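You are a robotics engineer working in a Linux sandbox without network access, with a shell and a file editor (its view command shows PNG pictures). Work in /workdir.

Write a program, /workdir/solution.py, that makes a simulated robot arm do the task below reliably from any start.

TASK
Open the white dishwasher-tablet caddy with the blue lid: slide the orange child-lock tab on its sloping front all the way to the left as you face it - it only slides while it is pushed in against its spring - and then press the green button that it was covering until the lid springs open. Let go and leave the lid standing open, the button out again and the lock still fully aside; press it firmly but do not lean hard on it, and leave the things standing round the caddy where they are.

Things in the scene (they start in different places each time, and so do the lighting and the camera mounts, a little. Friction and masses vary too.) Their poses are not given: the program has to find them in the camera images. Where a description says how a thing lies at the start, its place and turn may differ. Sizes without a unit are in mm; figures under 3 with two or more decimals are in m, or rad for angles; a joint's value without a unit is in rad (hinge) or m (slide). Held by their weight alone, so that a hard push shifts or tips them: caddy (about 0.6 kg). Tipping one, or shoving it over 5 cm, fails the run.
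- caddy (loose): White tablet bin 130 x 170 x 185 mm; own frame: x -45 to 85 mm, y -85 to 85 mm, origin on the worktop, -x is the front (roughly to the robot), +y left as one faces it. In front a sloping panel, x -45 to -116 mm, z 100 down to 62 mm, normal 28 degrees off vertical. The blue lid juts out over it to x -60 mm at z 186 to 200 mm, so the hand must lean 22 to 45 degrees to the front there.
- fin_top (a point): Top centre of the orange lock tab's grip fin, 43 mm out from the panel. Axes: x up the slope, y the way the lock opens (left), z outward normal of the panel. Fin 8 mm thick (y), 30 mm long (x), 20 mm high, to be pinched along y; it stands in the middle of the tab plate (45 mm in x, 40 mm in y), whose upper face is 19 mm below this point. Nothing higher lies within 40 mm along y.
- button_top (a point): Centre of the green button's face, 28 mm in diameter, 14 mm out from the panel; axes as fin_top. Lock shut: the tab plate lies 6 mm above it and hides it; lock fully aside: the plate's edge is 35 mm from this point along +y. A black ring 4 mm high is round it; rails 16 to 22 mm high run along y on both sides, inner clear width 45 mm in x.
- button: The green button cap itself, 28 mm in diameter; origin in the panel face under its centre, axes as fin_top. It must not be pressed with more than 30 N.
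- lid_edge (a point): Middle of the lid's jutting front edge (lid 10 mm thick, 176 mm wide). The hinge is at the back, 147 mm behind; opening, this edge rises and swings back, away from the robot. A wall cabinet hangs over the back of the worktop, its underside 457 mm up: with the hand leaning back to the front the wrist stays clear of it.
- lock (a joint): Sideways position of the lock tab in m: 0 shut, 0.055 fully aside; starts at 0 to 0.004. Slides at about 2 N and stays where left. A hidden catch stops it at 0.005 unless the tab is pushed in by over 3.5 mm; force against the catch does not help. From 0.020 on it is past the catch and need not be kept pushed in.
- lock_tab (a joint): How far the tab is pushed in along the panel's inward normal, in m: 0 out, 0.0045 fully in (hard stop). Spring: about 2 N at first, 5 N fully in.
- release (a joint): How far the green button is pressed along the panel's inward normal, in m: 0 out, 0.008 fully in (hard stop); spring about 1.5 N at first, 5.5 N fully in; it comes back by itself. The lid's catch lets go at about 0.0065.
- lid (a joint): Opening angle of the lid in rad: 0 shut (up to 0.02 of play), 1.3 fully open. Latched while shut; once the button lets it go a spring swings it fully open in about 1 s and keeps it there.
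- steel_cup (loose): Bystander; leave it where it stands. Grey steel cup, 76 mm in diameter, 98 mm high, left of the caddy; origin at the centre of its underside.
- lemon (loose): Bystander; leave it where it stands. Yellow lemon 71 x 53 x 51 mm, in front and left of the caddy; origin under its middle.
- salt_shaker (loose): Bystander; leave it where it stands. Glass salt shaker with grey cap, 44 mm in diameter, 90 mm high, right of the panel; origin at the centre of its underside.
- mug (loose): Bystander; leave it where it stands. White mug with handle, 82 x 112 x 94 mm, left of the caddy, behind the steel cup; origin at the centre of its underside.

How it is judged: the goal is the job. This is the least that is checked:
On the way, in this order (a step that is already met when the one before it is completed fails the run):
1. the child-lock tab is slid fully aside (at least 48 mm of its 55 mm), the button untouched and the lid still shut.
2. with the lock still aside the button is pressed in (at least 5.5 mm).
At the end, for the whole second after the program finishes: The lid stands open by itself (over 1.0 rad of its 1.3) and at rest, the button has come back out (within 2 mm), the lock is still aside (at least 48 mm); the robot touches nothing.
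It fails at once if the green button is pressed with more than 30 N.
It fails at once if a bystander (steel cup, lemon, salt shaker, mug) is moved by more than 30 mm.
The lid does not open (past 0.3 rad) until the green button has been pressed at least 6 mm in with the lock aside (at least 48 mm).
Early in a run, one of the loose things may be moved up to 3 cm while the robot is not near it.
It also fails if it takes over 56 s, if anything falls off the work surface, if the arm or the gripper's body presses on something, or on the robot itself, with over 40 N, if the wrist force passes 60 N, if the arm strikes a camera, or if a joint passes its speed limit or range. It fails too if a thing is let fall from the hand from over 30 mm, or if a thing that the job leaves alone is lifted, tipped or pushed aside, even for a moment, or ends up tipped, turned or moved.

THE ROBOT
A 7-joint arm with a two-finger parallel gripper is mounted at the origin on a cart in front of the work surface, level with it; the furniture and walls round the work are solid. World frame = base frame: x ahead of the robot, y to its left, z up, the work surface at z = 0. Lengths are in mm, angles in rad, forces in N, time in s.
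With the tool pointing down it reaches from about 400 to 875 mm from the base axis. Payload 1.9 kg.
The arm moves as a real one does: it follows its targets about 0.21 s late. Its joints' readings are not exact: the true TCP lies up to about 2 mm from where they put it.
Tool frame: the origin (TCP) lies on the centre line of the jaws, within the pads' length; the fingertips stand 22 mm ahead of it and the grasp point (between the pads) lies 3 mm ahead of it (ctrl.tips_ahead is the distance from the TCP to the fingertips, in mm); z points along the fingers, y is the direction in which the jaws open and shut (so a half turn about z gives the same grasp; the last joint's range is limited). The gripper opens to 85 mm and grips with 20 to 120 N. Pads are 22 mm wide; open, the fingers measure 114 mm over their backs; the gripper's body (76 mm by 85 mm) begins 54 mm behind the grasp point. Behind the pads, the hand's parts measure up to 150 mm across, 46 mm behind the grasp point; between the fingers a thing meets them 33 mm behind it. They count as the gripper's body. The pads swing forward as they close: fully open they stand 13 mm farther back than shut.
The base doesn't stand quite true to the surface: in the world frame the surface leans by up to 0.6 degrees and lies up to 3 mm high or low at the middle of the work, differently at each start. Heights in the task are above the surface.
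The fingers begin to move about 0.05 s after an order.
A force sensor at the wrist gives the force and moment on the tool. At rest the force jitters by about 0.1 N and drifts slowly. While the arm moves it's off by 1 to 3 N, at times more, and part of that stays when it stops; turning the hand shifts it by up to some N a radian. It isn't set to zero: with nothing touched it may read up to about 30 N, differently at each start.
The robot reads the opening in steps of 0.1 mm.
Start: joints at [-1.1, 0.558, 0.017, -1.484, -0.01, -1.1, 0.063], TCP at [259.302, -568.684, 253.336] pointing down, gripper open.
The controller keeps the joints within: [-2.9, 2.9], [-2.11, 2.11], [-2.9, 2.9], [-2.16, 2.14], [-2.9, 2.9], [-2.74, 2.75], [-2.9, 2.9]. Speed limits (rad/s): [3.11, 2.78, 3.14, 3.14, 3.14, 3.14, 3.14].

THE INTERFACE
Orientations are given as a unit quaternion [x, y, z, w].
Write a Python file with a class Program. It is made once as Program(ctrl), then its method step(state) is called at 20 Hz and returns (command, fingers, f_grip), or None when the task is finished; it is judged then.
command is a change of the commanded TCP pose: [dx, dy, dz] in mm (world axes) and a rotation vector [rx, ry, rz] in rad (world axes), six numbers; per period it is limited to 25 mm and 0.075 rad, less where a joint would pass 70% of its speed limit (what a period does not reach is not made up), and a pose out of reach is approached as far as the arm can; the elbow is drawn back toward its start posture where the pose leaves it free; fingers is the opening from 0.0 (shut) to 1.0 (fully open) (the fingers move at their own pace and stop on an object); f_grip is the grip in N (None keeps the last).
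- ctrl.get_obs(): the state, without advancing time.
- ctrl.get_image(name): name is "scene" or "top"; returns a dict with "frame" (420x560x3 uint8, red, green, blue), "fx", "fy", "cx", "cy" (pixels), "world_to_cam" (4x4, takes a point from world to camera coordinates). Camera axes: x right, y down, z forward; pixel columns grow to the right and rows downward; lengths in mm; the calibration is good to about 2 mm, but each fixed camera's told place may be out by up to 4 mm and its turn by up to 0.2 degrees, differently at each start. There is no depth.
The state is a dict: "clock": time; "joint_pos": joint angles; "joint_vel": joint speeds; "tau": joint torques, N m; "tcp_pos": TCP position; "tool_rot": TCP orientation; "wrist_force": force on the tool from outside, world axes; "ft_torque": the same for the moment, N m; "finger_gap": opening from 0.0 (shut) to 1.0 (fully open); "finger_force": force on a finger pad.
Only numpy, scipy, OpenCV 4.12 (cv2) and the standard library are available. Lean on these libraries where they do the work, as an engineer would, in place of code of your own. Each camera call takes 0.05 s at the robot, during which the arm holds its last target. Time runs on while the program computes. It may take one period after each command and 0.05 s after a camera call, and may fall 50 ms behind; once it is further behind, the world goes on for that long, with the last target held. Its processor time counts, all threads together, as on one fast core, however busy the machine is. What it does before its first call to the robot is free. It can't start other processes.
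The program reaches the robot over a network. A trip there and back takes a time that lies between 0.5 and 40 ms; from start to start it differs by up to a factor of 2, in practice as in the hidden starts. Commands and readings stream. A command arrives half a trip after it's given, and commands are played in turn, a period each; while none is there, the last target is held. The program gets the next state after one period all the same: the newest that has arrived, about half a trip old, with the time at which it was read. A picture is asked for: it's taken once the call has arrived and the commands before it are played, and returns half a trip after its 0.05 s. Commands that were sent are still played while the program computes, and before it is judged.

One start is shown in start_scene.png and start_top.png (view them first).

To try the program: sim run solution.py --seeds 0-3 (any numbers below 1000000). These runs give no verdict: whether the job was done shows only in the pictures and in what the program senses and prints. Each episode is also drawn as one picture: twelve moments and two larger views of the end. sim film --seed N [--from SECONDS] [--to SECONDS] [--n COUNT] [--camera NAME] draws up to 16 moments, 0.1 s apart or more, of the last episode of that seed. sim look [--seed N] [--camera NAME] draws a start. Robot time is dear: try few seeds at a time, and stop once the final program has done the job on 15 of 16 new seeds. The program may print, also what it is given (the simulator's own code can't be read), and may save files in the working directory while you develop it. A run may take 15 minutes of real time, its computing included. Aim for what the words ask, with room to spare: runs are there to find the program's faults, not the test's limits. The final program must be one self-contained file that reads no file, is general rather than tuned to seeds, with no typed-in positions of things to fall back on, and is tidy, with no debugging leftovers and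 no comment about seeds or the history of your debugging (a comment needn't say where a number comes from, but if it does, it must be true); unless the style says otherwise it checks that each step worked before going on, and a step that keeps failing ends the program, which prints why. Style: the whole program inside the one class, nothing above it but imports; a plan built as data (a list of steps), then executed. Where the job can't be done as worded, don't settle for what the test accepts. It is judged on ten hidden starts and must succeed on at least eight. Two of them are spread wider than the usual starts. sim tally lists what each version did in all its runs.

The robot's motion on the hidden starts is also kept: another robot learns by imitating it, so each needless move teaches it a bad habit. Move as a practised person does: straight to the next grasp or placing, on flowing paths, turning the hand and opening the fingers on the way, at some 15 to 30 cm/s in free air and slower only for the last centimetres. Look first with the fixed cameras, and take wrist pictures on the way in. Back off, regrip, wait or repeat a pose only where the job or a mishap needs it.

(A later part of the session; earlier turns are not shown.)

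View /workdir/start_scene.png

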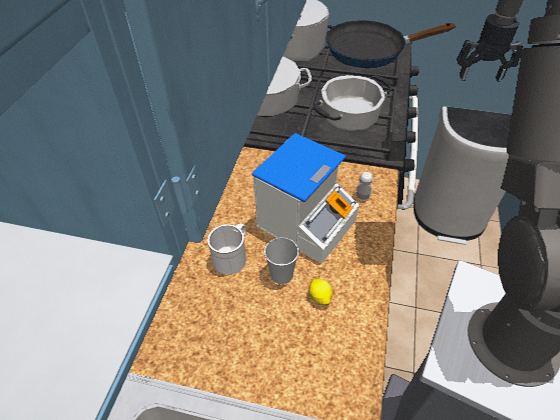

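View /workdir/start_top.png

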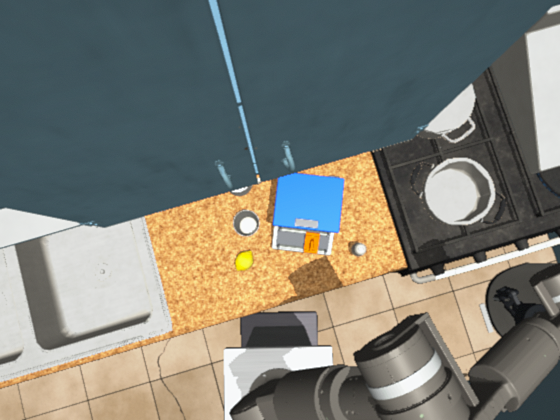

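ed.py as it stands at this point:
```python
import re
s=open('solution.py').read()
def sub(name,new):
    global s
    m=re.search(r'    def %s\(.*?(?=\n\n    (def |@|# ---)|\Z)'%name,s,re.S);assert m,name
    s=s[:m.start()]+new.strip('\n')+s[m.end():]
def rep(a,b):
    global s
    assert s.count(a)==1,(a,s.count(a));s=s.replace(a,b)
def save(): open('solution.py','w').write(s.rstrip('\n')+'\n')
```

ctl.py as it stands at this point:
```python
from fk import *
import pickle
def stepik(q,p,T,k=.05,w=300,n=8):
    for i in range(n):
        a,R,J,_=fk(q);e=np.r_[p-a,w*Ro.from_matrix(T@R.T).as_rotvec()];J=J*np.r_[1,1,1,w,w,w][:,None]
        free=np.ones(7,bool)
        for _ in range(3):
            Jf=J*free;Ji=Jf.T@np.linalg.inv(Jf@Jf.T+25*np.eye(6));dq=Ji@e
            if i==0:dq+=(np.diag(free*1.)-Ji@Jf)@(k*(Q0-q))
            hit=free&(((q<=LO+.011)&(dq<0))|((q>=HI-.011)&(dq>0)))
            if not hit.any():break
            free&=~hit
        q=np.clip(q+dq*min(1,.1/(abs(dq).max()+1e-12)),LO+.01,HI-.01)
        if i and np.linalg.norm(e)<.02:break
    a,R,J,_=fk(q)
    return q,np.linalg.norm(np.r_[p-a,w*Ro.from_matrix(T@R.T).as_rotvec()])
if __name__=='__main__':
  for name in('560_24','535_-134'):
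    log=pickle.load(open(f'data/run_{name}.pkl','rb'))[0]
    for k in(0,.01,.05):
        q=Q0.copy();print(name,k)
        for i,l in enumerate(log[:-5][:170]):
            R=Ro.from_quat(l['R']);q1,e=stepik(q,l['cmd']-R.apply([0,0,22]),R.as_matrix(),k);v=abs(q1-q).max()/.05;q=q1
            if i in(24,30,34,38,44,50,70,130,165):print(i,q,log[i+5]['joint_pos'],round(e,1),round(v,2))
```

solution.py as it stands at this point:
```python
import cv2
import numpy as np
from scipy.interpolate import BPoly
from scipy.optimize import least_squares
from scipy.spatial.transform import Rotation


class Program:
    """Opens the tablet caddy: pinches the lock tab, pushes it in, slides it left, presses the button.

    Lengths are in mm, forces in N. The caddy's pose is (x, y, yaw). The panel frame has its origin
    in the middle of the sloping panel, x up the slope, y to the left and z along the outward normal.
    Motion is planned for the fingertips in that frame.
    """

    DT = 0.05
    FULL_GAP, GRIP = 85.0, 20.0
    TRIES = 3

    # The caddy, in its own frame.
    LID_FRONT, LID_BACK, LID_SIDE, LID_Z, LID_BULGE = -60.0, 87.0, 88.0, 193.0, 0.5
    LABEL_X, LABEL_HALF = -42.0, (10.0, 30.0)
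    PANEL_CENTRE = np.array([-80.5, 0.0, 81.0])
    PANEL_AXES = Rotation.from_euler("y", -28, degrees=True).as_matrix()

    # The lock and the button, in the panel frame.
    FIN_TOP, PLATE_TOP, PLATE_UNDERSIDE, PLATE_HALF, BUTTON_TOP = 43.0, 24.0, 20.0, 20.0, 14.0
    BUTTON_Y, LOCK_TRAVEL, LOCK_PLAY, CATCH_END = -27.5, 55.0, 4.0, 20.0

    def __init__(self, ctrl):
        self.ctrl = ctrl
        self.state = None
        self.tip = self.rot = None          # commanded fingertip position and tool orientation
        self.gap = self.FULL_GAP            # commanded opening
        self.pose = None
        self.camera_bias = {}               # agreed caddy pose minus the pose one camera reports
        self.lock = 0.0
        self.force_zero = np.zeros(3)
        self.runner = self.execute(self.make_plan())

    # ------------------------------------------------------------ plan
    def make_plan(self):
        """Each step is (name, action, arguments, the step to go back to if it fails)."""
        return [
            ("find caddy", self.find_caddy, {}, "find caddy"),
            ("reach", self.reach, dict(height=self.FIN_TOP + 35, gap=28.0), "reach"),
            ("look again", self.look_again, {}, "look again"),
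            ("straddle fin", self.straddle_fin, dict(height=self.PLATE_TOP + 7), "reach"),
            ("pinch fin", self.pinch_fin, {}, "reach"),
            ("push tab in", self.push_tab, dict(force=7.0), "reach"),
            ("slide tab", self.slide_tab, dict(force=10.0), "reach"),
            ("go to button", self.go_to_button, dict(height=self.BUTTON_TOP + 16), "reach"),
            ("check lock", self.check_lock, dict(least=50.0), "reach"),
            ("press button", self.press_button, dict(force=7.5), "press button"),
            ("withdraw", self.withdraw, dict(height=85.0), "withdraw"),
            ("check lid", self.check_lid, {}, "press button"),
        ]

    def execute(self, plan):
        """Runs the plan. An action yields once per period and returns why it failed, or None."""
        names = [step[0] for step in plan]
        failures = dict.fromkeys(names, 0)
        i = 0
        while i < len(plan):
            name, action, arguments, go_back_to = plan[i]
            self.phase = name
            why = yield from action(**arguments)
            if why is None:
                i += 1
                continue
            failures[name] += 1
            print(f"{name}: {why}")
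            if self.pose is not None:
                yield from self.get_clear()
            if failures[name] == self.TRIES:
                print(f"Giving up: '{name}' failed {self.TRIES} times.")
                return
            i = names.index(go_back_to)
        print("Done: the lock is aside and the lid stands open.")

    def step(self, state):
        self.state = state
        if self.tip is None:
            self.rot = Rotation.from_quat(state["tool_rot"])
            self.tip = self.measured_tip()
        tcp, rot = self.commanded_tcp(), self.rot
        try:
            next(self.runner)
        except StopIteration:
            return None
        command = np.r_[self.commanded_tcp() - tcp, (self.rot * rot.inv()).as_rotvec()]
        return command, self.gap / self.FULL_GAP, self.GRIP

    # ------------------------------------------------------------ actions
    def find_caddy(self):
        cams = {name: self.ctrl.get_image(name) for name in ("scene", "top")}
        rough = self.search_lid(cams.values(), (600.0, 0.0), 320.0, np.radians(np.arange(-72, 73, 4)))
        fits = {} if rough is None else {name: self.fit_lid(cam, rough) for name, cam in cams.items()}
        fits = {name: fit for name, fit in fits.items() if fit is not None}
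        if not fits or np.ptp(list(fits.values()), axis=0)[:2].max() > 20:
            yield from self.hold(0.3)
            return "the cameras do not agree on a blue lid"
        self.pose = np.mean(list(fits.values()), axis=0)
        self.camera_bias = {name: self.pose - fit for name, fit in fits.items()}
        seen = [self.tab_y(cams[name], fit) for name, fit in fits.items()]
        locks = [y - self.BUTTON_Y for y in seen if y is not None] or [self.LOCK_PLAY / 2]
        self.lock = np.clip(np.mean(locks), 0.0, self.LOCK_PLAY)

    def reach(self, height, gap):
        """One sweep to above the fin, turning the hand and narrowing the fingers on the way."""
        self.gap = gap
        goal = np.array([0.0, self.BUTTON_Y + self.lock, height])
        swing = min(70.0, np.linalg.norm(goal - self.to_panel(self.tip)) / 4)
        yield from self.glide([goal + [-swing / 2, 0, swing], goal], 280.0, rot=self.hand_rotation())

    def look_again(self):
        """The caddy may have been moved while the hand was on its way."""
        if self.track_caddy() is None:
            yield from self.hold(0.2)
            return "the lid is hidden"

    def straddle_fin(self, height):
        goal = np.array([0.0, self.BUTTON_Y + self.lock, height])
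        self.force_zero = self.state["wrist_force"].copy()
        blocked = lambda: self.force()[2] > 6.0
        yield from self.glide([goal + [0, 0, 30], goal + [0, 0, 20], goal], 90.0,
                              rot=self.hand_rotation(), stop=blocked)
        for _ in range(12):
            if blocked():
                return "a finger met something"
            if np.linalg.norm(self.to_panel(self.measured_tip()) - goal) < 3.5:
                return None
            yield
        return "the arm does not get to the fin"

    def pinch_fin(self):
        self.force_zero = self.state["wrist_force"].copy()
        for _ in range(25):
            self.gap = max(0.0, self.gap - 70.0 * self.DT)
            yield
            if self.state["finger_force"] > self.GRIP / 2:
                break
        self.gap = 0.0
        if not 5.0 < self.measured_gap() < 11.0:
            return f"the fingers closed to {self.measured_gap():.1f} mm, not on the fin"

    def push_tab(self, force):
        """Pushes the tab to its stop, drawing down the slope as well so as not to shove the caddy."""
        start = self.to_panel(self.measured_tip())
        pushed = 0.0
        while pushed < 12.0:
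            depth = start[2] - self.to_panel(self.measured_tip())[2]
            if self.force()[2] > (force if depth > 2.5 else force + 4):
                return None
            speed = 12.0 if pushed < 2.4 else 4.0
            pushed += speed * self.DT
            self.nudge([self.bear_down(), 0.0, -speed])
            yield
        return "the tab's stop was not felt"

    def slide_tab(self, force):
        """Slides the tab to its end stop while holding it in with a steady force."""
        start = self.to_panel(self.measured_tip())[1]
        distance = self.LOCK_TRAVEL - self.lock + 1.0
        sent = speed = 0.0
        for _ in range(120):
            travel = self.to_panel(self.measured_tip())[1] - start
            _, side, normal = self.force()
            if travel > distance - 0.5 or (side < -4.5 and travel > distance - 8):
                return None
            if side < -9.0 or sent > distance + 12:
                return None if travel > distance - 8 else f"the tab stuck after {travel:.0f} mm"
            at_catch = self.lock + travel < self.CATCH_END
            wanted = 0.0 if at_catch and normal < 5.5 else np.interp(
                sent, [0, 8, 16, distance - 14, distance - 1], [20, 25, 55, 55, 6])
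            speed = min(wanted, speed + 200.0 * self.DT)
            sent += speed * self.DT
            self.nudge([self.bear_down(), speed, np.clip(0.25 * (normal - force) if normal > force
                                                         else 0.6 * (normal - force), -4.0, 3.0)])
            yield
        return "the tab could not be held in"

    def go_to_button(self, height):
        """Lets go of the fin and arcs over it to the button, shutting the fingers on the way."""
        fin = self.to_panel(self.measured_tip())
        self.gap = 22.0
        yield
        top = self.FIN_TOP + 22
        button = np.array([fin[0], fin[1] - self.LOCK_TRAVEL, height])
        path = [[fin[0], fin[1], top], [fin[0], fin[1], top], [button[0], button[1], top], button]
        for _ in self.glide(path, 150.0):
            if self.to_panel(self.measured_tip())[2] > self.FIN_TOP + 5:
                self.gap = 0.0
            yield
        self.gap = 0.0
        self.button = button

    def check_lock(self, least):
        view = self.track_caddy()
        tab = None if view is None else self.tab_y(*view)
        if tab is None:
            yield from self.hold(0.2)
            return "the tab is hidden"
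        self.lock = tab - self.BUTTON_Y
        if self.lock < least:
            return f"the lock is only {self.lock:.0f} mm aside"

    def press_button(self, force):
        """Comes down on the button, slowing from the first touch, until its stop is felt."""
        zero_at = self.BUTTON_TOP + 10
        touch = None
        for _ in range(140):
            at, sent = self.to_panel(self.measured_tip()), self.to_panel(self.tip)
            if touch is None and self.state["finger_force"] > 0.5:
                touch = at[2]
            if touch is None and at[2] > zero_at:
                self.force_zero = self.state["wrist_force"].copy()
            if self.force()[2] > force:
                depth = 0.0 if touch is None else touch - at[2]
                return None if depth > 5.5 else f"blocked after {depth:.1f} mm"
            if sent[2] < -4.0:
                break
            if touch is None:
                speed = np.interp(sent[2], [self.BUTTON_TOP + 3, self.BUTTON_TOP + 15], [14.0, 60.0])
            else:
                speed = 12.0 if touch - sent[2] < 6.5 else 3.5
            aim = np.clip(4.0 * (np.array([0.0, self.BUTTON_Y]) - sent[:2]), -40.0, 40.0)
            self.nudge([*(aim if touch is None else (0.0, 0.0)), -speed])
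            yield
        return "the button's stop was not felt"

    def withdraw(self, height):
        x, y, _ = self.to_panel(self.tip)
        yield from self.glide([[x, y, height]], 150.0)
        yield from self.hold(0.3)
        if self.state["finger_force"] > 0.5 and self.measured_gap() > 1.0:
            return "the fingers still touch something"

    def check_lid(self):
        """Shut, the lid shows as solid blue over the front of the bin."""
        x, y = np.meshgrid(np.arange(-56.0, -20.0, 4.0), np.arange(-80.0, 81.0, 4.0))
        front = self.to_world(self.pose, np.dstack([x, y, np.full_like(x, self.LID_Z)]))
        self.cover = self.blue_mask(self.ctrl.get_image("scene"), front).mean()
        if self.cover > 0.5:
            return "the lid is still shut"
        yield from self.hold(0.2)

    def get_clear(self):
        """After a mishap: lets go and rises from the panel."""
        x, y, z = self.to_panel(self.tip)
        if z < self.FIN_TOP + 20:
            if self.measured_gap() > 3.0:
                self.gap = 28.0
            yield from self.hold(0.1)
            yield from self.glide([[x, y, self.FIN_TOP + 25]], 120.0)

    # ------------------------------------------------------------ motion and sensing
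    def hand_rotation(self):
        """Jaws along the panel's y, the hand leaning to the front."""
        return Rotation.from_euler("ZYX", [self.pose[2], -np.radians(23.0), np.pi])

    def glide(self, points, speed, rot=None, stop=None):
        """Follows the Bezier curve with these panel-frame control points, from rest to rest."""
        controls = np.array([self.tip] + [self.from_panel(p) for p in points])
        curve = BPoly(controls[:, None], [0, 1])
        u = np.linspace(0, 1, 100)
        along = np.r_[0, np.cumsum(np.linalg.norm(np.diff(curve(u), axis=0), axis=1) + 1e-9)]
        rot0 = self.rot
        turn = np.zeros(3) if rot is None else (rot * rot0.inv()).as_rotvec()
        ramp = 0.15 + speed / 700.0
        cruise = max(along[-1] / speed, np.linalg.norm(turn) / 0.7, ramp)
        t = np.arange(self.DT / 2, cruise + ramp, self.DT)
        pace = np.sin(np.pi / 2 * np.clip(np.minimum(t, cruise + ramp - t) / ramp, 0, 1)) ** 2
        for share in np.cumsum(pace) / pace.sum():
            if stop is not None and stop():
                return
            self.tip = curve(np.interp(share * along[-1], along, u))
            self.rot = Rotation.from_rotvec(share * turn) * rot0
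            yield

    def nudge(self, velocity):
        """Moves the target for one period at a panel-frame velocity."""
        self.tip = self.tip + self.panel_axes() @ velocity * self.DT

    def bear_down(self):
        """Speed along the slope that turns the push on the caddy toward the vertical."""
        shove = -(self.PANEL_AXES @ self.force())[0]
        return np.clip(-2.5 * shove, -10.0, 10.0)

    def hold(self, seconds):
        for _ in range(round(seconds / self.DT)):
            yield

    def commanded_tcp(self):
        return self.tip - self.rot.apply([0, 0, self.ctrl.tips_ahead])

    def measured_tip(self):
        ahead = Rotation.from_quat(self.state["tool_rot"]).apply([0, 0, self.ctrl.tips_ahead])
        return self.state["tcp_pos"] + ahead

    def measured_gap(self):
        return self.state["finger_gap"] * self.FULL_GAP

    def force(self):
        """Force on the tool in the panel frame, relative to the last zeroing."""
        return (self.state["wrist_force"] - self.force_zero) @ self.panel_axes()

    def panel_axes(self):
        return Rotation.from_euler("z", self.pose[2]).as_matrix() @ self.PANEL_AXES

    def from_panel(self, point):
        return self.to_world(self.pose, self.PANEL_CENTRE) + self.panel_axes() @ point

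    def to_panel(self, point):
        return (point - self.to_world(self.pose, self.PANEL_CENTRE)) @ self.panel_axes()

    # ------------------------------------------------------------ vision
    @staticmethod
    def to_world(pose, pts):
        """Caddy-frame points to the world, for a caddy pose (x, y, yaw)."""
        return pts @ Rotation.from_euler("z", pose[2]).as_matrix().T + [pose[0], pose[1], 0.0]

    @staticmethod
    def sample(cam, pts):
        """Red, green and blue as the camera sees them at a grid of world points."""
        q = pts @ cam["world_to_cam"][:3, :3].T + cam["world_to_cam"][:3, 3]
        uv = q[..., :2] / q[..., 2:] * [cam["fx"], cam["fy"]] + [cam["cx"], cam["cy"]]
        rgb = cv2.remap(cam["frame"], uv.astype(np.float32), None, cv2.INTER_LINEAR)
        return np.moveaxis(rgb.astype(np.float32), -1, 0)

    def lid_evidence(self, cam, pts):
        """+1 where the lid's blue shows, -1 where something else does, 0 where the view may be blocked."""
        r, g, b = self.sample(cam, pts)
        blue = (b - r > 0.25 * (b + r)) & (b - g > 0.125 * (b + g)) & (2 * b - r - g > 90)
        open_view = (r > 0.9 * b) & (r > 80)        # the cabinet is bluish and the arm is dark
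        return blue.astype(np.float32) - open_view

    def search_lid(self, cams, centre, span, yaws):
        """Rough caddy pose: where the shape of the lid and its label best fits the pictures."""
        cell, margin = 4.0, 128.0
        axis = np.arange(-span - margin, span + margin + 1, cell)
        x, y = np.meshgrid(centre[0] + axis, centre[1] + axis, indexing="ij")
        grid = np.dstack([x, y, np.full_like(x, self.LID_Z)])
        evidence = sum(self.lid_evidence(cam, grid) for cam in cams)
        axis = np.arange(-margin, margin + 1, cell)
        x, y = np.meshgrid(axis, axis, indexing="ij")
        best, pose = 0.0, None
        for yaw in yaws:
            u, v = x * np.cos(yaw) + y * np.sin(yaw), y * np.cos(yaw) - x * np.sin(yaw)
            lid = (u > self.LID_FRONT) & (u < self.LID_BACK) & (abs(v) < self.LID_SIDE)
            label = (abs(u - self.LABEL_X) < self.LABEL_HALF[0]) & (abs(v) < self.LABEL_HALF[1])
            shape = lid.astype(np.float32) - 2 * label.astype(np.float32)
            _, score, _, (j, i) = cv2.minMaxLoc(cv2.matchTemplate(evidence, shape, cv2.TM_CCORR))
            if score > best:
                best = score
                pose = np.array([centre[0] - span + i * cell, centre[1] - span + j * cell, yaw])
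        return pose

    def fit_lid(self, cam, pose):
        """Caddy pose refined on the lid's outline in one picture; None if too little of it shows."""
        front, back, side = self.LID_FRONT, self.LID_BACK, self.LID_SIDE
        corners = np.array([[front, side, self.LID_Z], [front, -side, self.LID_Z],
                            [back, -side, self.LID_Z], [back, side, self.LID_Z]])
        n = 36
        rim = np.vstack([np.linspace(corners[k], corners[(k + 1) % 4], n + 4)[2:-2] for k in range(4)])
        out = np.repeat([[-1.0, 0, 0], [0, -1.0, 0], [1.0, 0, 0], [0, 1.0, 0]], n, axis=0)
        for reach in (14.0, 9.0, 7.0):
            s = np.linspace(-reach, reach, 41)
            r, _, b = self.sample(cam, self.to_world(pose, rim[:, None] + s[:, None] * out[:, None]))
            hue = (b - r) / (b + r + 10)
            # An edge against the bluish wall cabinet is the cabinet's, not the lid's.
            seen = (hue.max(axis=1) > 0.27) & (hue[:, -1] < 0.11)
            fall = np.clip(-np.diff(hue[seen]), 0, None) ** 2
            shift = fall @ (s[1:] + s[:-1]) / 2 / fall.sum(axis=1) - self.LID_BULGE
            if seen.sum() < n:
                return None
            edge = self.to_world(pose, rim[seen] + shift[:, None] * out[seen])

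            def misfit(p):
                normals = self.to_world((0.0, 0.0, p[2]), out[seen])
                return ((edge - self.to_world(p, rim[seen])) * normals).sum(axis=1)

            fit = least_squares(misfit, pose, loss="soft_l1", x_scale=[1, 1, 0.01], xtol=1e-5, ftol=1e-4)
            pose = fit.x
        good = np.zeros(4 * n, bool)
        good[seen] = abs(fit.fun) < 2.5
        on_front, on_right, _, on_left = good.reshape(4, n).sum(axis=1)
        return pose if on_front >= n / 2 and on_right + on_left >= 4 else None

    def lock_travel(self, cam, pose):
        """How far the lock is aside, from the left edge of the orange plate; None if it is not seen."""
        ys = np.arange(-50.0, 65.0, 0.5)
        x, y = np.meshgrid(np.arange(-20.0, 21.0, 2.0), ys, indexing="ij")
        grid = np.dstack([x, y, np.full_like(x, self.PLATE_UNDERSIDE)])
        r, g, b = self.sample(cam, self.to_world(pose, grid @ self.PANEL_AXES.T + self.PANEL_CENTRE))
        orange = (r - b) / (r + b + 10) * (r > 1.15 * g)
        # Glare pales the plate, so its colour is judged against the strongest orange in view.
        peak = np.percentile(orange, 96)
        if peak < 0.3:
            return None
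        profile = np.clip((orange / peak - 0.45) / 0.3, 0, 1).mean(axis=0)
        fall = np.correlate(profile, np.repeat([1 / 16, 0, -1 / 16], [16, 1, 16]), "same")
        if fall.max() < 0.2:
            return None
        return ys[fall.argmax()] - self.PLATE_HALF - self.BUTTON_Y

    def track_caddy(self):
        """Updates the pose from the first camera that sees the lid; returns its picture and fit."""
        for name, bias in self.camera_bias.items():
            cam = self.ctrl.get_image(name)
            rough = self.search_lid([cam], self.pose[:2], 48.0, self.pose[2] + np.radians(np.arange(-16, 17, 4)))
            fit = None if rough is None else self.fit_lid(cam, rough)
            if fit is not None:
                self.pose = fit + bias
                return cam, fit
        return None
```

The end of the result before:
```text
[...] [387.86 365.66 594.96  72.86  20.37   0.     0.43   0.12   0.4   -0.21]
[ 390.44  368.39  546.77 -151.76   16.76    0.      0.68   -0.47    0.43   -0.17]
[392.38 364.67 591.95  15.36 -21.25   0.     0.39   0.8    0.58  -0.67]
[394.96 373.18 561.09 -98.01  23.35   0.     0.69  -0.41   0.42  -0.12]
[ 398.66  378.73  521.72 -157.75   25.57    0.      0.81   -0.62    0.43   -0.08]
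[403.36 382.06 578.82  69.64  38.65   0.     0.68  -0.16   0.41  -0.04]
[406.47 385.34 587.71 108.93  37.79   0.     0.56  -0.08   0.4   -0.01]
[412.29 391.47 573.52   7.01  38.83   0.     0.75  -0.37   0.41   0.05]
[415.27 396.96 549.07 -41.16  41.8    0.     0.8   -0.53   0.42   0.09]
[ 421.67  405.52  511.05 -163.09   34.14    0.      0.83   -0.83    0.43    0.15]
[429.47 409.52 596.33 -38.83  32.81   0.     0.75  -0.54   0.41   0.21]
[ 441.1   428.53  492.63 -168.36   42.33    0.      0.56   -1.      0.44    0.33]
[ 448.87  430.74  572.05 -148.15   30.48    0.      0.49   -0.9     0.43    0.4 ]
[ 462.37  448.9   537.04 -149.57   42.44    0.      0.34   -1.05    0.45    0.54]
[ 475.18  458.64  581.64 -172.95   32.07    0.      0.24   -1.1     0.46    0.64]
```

```bash
cd /workdir; cat > e2.py <<'E'
from ed import *
rep('''    # The caddy, in its own frame.
''','''    # The arm. Its elbow folds no further once the wrist is within FOLDED of the shoulder; it then has
    # to swing out sideways, and that brings the wrist no nearer than NEAREST.
    SHOULDER = np.array([0.0, 0.0, 301.4])
    WRIST_TO_TIP, FOLDED, NEAREST = 322.4, 450.0, 340.0
    LEANS = np.radians(np.arange(23.0, 15.9, -0.5))

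    # The caddy, in its own frame.
''')
rep('''        self.gap = self.FULL_GAP            # commanded opening
        self.pose = None
''','''        self.sent = None                    # the TCP pose that the commands so far add up to
        self.gap = self.FULL_GAP            # commanded opening
        self.pose = None                    # the caddy's
''')
rep('''        self.lock = 0.0
''','''        self.lock = 0.0
        self.let_go_at = None               # where the fin was left, in the world
        self.button_y = self.BUTTON_Y
''')
sub('step','''
    def step(self, state):
        self.state = state
        if self.sent is None:
            self.take_measured_pose()
        try:
            next(self.runner)
        except StopIteration:
            return None
        (tcp, rot), self.sent = self.sent, (self.commanded_tcp(), self.rot)
        command = np.r_[self.sent[0] - tcp, (self.rot * rot.inv()).as_rotvec()]
        return command, self.gap / self.FULL_GAP, self.GRIP
''')
rep('''        seen = [self.tab_y(cams[name], fit) for name, fit in fits.items()]
        locks = [y - self.BUTTON_Y for y in seen if y is not None] or [self.LOCK_PLAY / 2]
''','''        seen = [self.lock_travel(cams[name], fit) for name, fit in fits.items()]
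        locks = [lock for lock in seen if lock is not None] or [self.LOCK_PLAY / 2]
''')
rep('''        swing = min(70.0, np.linalg.norm(goal - self.to_panel(self.tip)) / 4)
        yield from self.glide([goal + [-swing / 2, 0, swing], goal], 280.0, rot=self.hand_rotation())
''','''        arc = np.linalg.norm(goal - self.to_panel(self.tip)) / 8
        yield from self.glide([goal + [0, 0, arc], goal], 290.0, rot=self.hand_rotation())
''')
sub('straddle_fin','''
    def straddle_fin(self, height):
        """Comes down with a finger on either side of the fin."""
        goal = np.array([0.0, self.BUTTON_Y + self.lock, height])
        self.force_zero = self.state["wrist_force"].copy()
        for path in ([goal + [0, 0, 30], goal + [0, 0, 25], goal], [goal]):
            for _ in chain(self.glide(path, 100.0, rot=self.hand_rotation()), self.hold(0.7)):
                error = self.to_panel(self.measured_tip()) - goal
                if self.force()[2] > 8.0:
                    return "a finger met something"
                if np.linalg.norm(error) < 4.0 and abs(error[1]) < 2.0:
                    self.tip = self.from_panel(goal)
                    return None
                yield
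            # The controller drops what a period cannot reach; carry on from where the arm really is.
            self.take_measured_pose()
        return "the arm does not get to the fin"
''')
rep("import cv2\n","from itertools import chain\n\nimport cv2\n")
sub('push_tab','''
    def push_tab(self, force):
        """Pushes the tab in until its stop is felt."""
        start = self.to_panel(self.measured_tip())[2]
        pushed = 0.0
        while pushed < 13.0:
            depth = start - self.to_panel(self.measured_tip())[2]
            if self.force()[2] > (force if depth > 2.5 else force + 4):
                return None
            speed = 16.0 if pushed < 3.0 else 3.5
            pushed += speed * self.DT
            self.nudge([0.0, 0.0, -speed])
            yield
        return "the tab's stop was not felt"
''')
sub('slide_tab','''
    def slide_tab(self, firm, light):
        """Slides the tab to its end: held in firmly as far as the catch goes, lightly after that."""
        start = self.to_panel(self.measured_tip())[1]
        distance = self.LOCK_TRAVEL - self.lock + 1.0
        sent = speed = eased = 0.0
        for _ in range(120):
            travel = self.to_panel(self.measured_tip())[1] - start
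            _, side, normal = self.force()
            near_end = travel > distance - 8
            if travel > distance - 1.0 or (near_end and side < -4.5):
                return None
            if side < -9.0 or sent > distance + 12:
                return None if near_end else f"the tab stuck after {travel:.0f} mm"
            wanted = np.interp(sent, [0, 6, 14, distance - 12, distance - 1], [20, 25, 60, 60, 6])
            if self.lock + travel < self.CATCH_END - 6:
                rise = np.clip(0.8 * (normal - firm), -4.0, 0.0)
                wanted *= normal > 5.0
            else:
                rise = np.clip(1.0 * (normal - light), -2.0, 8.0 if eased < 2.5 else 0.0)
                eased += rise * self.DT
            speed = min(wanted, speed + 200.0 * self.DT)
            sent += speed * self.DT
            self.nudge([0.0, speed, rise])
            yield
        return "the tab could not be held in"
''')
rep("dict(force=10.0)","dict(firm=10.0, light=5.0)")
rep('''        fin = self.to_panel(self.measured_tip())
        self.gap = 22.0
        yield
        top = self.FIN_TOP + 22
''','''        self.let_go_at = self.measured_tip()
        fin = self.to_panel(self.let_go_at)
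        self.gap = 22.0
        top = self.FIN_TOP + 26
''')
rep("        self.button = button\n","")
sub('check_lock','''
    def check_lock(self, least):
        view = self.track_caddy()
        lock = None if view is None else self.lock_travel(*view)
        if lock is None:
            return "the tab is hidden"
        self.lock = min(lock, self.LOCK_TRAVEL)
        if lock < least:
            return f"the lock is only {lock:.0f} mm aside"
        # The fin's place is known by touch, which is truer than the cameras.
        self.button_y = self.to_panel(self.let_go_at)[1] - self.lock
        yield from ()
''')
rep("np.array([0.0, self.BUTTON_Y]) - sent[:2]","np.array([0.0, self.button_y]) - sent[:2]")
sub('withdraw','''
    def withdraw(self, height):
        """Backs off along the normal, giving the lid time to swing up."""
        x, y, _ = self.to_panel(self.tip)
        yield from self.glide([[x, y, height]], 150.0)
        yield from self.hold(0.4)
        if self.state["finger_force"] > 0.5 or self.to_panel(self.measured_tip())[2] < self.FIN_TOP:
            return "the hand is not clear of the panel"
''')
sub('check_lid','''
    def check_lid(self):
        """Shut, the lid shows as solid blue on both sides of its label."""
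        beside = np.arange(self.LABEL_HALF[1] + 8, self.LID_SIDE - 7, 3.0)
        x, y = np.meshgrid(np.arange(self.LID_FRONT + 6, self.LID_FRONT + 30, 3.0), np.r_[-beside, beside])
        front = self.to_world(self.pose, np.dstack([x, y, np.full_like(x, self.LID_Z)]))
        evidence = self.lid_evidence(self.ctrl.get_image("scene"), front)
        self.cover = (evidence > 0).mean(), (evidence < 0).mean()
        if (evidence > 0).sum() > 4 * (evidence < 0).sum():
            return "the lid is still shut"
        yield from ()
''')
sub('hand_rotation','''
    def hand_rotation(self):
        """Jaws along the panel's y, leaning to the front; less so only if the arm cannot fold enough."""
        stations = np.array([self.from_panel([0.0, y, z]) for y in (self.BUTTON_Y, -self.BUTTON_Y)
                             for z in (self.PLATE_TOP, self.FIN_TOP + 35)])
        for lean in self.LEANS:
            rot = Rotation.from_euler("ZYX", [self.pose[2], -lean, np.pi])
            if self.wrist_reach(stations, rot).min() > self.NEAREST:
                break
        return rot

    def wrist_reach(self, tips, rot):
        return np.linalg.norm(tips - rot.apply([0, 0, self.WRIST_TO_TIP]) - self.SHOULDER, axis=1)
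''')
sub('glide','''
    def glide(self, points, speed, rot=None):
        """Follows the Bezier curve with these panel-frame control points, from rest to rest."""
        controls = np.array([self.tip] + [self.from_panel(p) for p in points])
        u = np.linspace(0, 1, 100)
        tips = BPoly(controls[:, None], [0, 1])(u)
        steps = np.linalg.norm(np.diff(tips, axis=0), axis=1) + 1e-9
        along = np.r_[0, np.cumsum(steps)] / steps.sum()
        turn = Slerp([0, 1], Rotation.concatenate([self.rot, self.rot if rot is None else rot]))
        rots = turn(np.clip(along, 0, 1))
        # Time for each piece, longer where the hand turns fast or the elbow has to swing out.
        reach = self.wrist_reach(tips, rots)
        swing = abs(np.diff(reach)) * np.interp(reach[1:], [self.FOLDED, self.FOLDED + 40], [1, 0])
        turning = (rots[1:] * rots[:-1].inv()).magnitude()
        due = np.r_[0, np.cumsum(np.linalg.norm([steps / speed, turning / 0.9, swing / 110.0], 4, axis=0))]
        ramp = 0.15 + speed / 700.0
        total = max(due[-1], ramp) + ramp
        t = np.arange(self.DT / 2, total, self.DT)
        pace = np.sin(np.pi / 2 * np.clip(np.minimum(t, total - t) / ramp, 0, 1)) ** 2
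        for now in due[-1] * np.cumsum(pace) / pace.sum():
            self.tip = np.array([np.interp(now, due, axis) for axis in tips.T])
            self.rot = turn(min(np.interp(now, due, along), 1.0))
            yield
''')
rep("import Rotation\n","import Rotation, Slerp\n")
sub('bear_down','''
    def take_measured_pose(self):
        """Makes the arm's measured pose the one that further commands start from."""
        self.tip, self.rot = self.measured_tip(), Rotation.from_quat(self.state["tool_rot"])
        self.sent = self.commanded_tcp(), self.rot
''')
save()
E
python3 e2.py; sed -i 's/s.tab_y(\*r)+27.5/s.lock_travel(*r)/' wrap.txt
sed -i "s/print(k,round(s.pose\[2\]\*57.3),/print(k,round(s.pose[2]*57.3),'lean %.1f'%np.degrees(np.arccos(-s.rot.apply([0,0,1])[2])),/" wrap.txt
cat > off.py <<'E'
from ctl import *
from solution import Program
import time
class C: tips_ahead=22.
rng=np.random.default_rng(2)
P=[(533,-127,-8),(546,1,4),(552,87,-5),(536,-136,-24),(558,-172,-21),(560,25,4),(579,97,42),(646,-126,0),(650,48,4),(510,0,5),(510,-150,-30),(520,120,-20),(660,-170,-30),(560,-170,45),(600,-20,10)]
for pose in P:
    p=Program(C());a,R,_,_=fk(Q0);p.state=dict(tcp_pos=a,tool_rot=Ro.from_matrix(R).as_quat());p.take_measured_pose();p.pose=np.array(pose)*[1,1,np.pi/180]
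    q=Q0.copy();V=[];E=[];S=[];cl=[];last=p.tip
    for _ in p.reach(78,28):
        q1,e=stepik(q,p.commanded_tcp(),p.rot.as_matrix(),.003);V.append(abs(q1-q).max()/.05);q=q1;E.append(e);S.append(np.linalg.norm(p.tip-last)*20);last=p.tip
        Rz=Ro.from_euler('z',p.pose[2]).as_matrix()
        for back,r in((5,30),(40,45),(73,45),(120,45),(200,50)):
            c=(p.tip-p.rot.apply([0,0,back])-[*p.pose[:2],0])@Rz;cl.append(np.linalg.norm(c-np.clip(c,[-60,-88,0],[87,88,200]))-r)
    print(pose,'lean %.1f T %.2f qd %.2f err %.1f clear %.0f'%(np.degrees(np.arccos(-p.rot.apply([0,0,1])[2])),len(V)*.05,max(V),max(E),min(cl)),np.round(S[::5]).astype(int),fk(q)[3][3].round())
E
python3 off.py
```

```text
(533, -127, -8) lean 22.0 T 2.65 qd 1.40 err 0.0 clear 27 [  1 131 269 273 273 173 169 186 212 174  24] [187.  88. 772.]
(546, 1, 4) lean 22.0 T 2.95 qd 1.48 err 0.0 clear 27 [  1 132 271 274 274 211 182 203 231 260 221  47] [162. 147. 767.]
(552, 87, -5) lean 23.0 T 3.25 qd 1.78 err 0.0 clear 28 [  1 137 281 284 284 178 181 205 239 274 284 268 100] [ 97. 230. 752.]
(536, -136, -24) lean 23.0 T 2.70 qd 1.56 err 0.0 clear 28 [  1 137 281 285 284 158 171 192 225 219  52] [190. 174. 748.]
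(558, -172, -21) lean 23.0 T 2.45 qd 1.40 err 0.0 clear 28 [  1 135 278 281 281 189 186 213 225  75] [180.  65. 777.]
(560, 25, 4) lean 23.0 T 3.00 qd 1.52 err 0.0 clear 28 [  1 133 273 277 277 217 187 210 240 267 254  85] [151. 140. 772.]
(579, 97, 42) lean 23.0 T 3.15 qd 0.86 err 0.0 clear 28 [  1 119 245 248 248 248 248 247 246 248 248 171  19] [188. -60. 773.]
(646, -126, 0) lean 23.0 T 2.45 qd 0.80 err 0.0 clear 28 [  1 130 267 270 270 270 270 269 235  63] [186. -70. 772.]
(650, 48, 4) lean 23.0 T 2.95 qd 1.41 err 0.0 clear 28 [  1 135 277 280 280 280 268 270 280 280 236  57] [185.  49. 774.]
(510, 0, 5) lean 16.0 T 2.90 qd 1.56 err 0.0 clear 23 [  1 131 270 273 273 213 181 202 230 260 194  25] [156. 164. 764.]
(510, -150, -30) lean 20.0 T 2.65 qd 1.57 err 0.0 clear 26 [  1 138 283 287 286 154 169 190 224 205  38] [195. 203. 734.]
(520, 120, -20) lean 23.0 T 3.50 qd 2.36 err 1.4 clear 28 [  1 138 285 288 287 157 171 193 228 273 288 288 262 106] [ 19. 463. 541.]
(660, -170, -30) lean 23.0 T 2.45 qd 0.88 err 0.0 clear 28 [  1 138 284 287 287 287 287 287 237  53] [214.  27. 764.]
(560, -170, 45) lean 23.0 T 2.80 qd 0.71 err 0.0 clear 28 [  1  84 172 174 174 174 174 174 174 174  92   2] [ 150. -242.  728.]
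(600, -20, 10) lean 23.0 T 2.75 qd 1.30 err 0.0 clear 28 [  1 129 265 268 268 268 235 244 263 247  83] [172.   9. 782.]
```

```bash
cd /workdir; python3 - <<'E'
from ed import *
rep("                    self.tip = self.from_panel(goal)\n","");save()
E
cat solution.py wrap.txt > dev.py; sim run dev.py --seeds 2,131,138,122
```

```text
seed 2: ran (13.02 s)
  peaks (forces smoothed over 0.04 s; joint_speed as a share of its limit): {'wrist_N': 41.01, 'joint_speed': 0.46}
  printed:
    look again moved [-0.  0. -0.] 2.5
    check lock moved [ 5.   2.1 -0.7] 54.5
    Done: the lock is aside and the lid stands open.
    535_-134 -25 lean 23.0 lock0 1.5 cover (np.float64(0.3375), np.float64(0.5416666666666666))
    push tab in 18 [-0.4 -2.1  2.4] [ 3.  -0.1  4.6]
    slide tab 36 [ 0.1 -3.6  4.3] [ 7.4 -0.4 41.6]
    press button 48 [-0.4 -2.2 -0.2] [4.2 1.  5.9]
    withdraw 26 [-0.4 -2.  -0.3] [ 4.2  1.9 13.2]
seed 131: ran (12.87 s)
  peaks (forces smoothed over 0.04 s; joint_speed as a share of its limit): {'wrist_N': 39.24, 'joint_speed': 0.56}
  printed:
    look again moved [ 0. -0. -0.] 0.5
    check lock moved [ 2.2  1.8 -0. ] 54.0
    Done: the lock is aside and the lid stands open.
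    550_93 -5 lean 23.0 lock0 0.75 cover (np.float64(0.225), np.float64(0.7541666666666667))
    push tab in 15 [ 0.4 -1.7  2.3] [3.6 0.2 5.4]
    slide tab 34 [ 2.  -2.4  4.7] [ 9.6  0.4 39.4]
    press button 39 [-0.5 -0.2 -0.5] [4.8 2.3 5.7]
    withdraw 26 [-0.5 -0.7 -1.2] [ 6.2  2.8 15.8]
seed 138: ran (13.07 s)
  peaks (forces smoothed over 0.04 s; joint_speed as a share of its limit): {'wrist_N': 38.02, 'joint_speed': 0.46}
  printed:
    look again moved [0. 0. 0.] 0.5
    check lock moved [4.7 1.3 0.7] 54.0
    Done: the lock is aside and the lid stands open.
    544_6 5 lean 21.5 lock0 0.75 cover (np.float64(0.1875), np.float64(0.7291666666666666))
    push tab in 21 [-2.1 -0.2  2.1] [0.7 0.7 7. ]
    slide tab 35 [-0.5 -2.1  3.7] [ 4.3  0.5 38.8]
    press button 42 [-0.8 -0.1  0. ] [0.2 0.8 6.4]
    withdraw 26 [-0.7 -1.  -0.5] [ 2.9  3.2 16.1]
seed 122: ran (12.95 s)
  peaks (forces smoothed over 0.04 s; joint_speed as a share of its limit): {'wrist_N': 26.21, 'joint_speed': 0.37}
  printed:
    look again moved [-0. -0. -0.] 3.0
    check lock moved [ 1.3  1.8 -0.1] 54.5
    Done: the lock is aside and the lid stands open.
    640_47 2 lean 23.0 lock0 2.25 cover (np.float64(0.1875), np.float64(0.8125))
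    push tab in 14 [-0.2 -1.1  2. ] [1.7 1.  4.9]
    slide tab 34 [ 0.5 -2.9  3.5] [ 3.7  0.4 26.8]
    press button 48 [-0.9 -0.9 -0.7] [0.5 0.5 5.6]
    withdraw 26 [-1.  -2.1 -1.1] [ 1.2  0.7 10.4]
seed 2 drawn, picture: /workdir/pics/film_24_2.png
seed 122 drawn, picture: /workdir/pics/film_24_122.png
seed 131 drawn, picture: /workdir/pics/film_24_131.png
seed 138 drawn, picture: /workdir/pics/film_24_138.png
4 run
```

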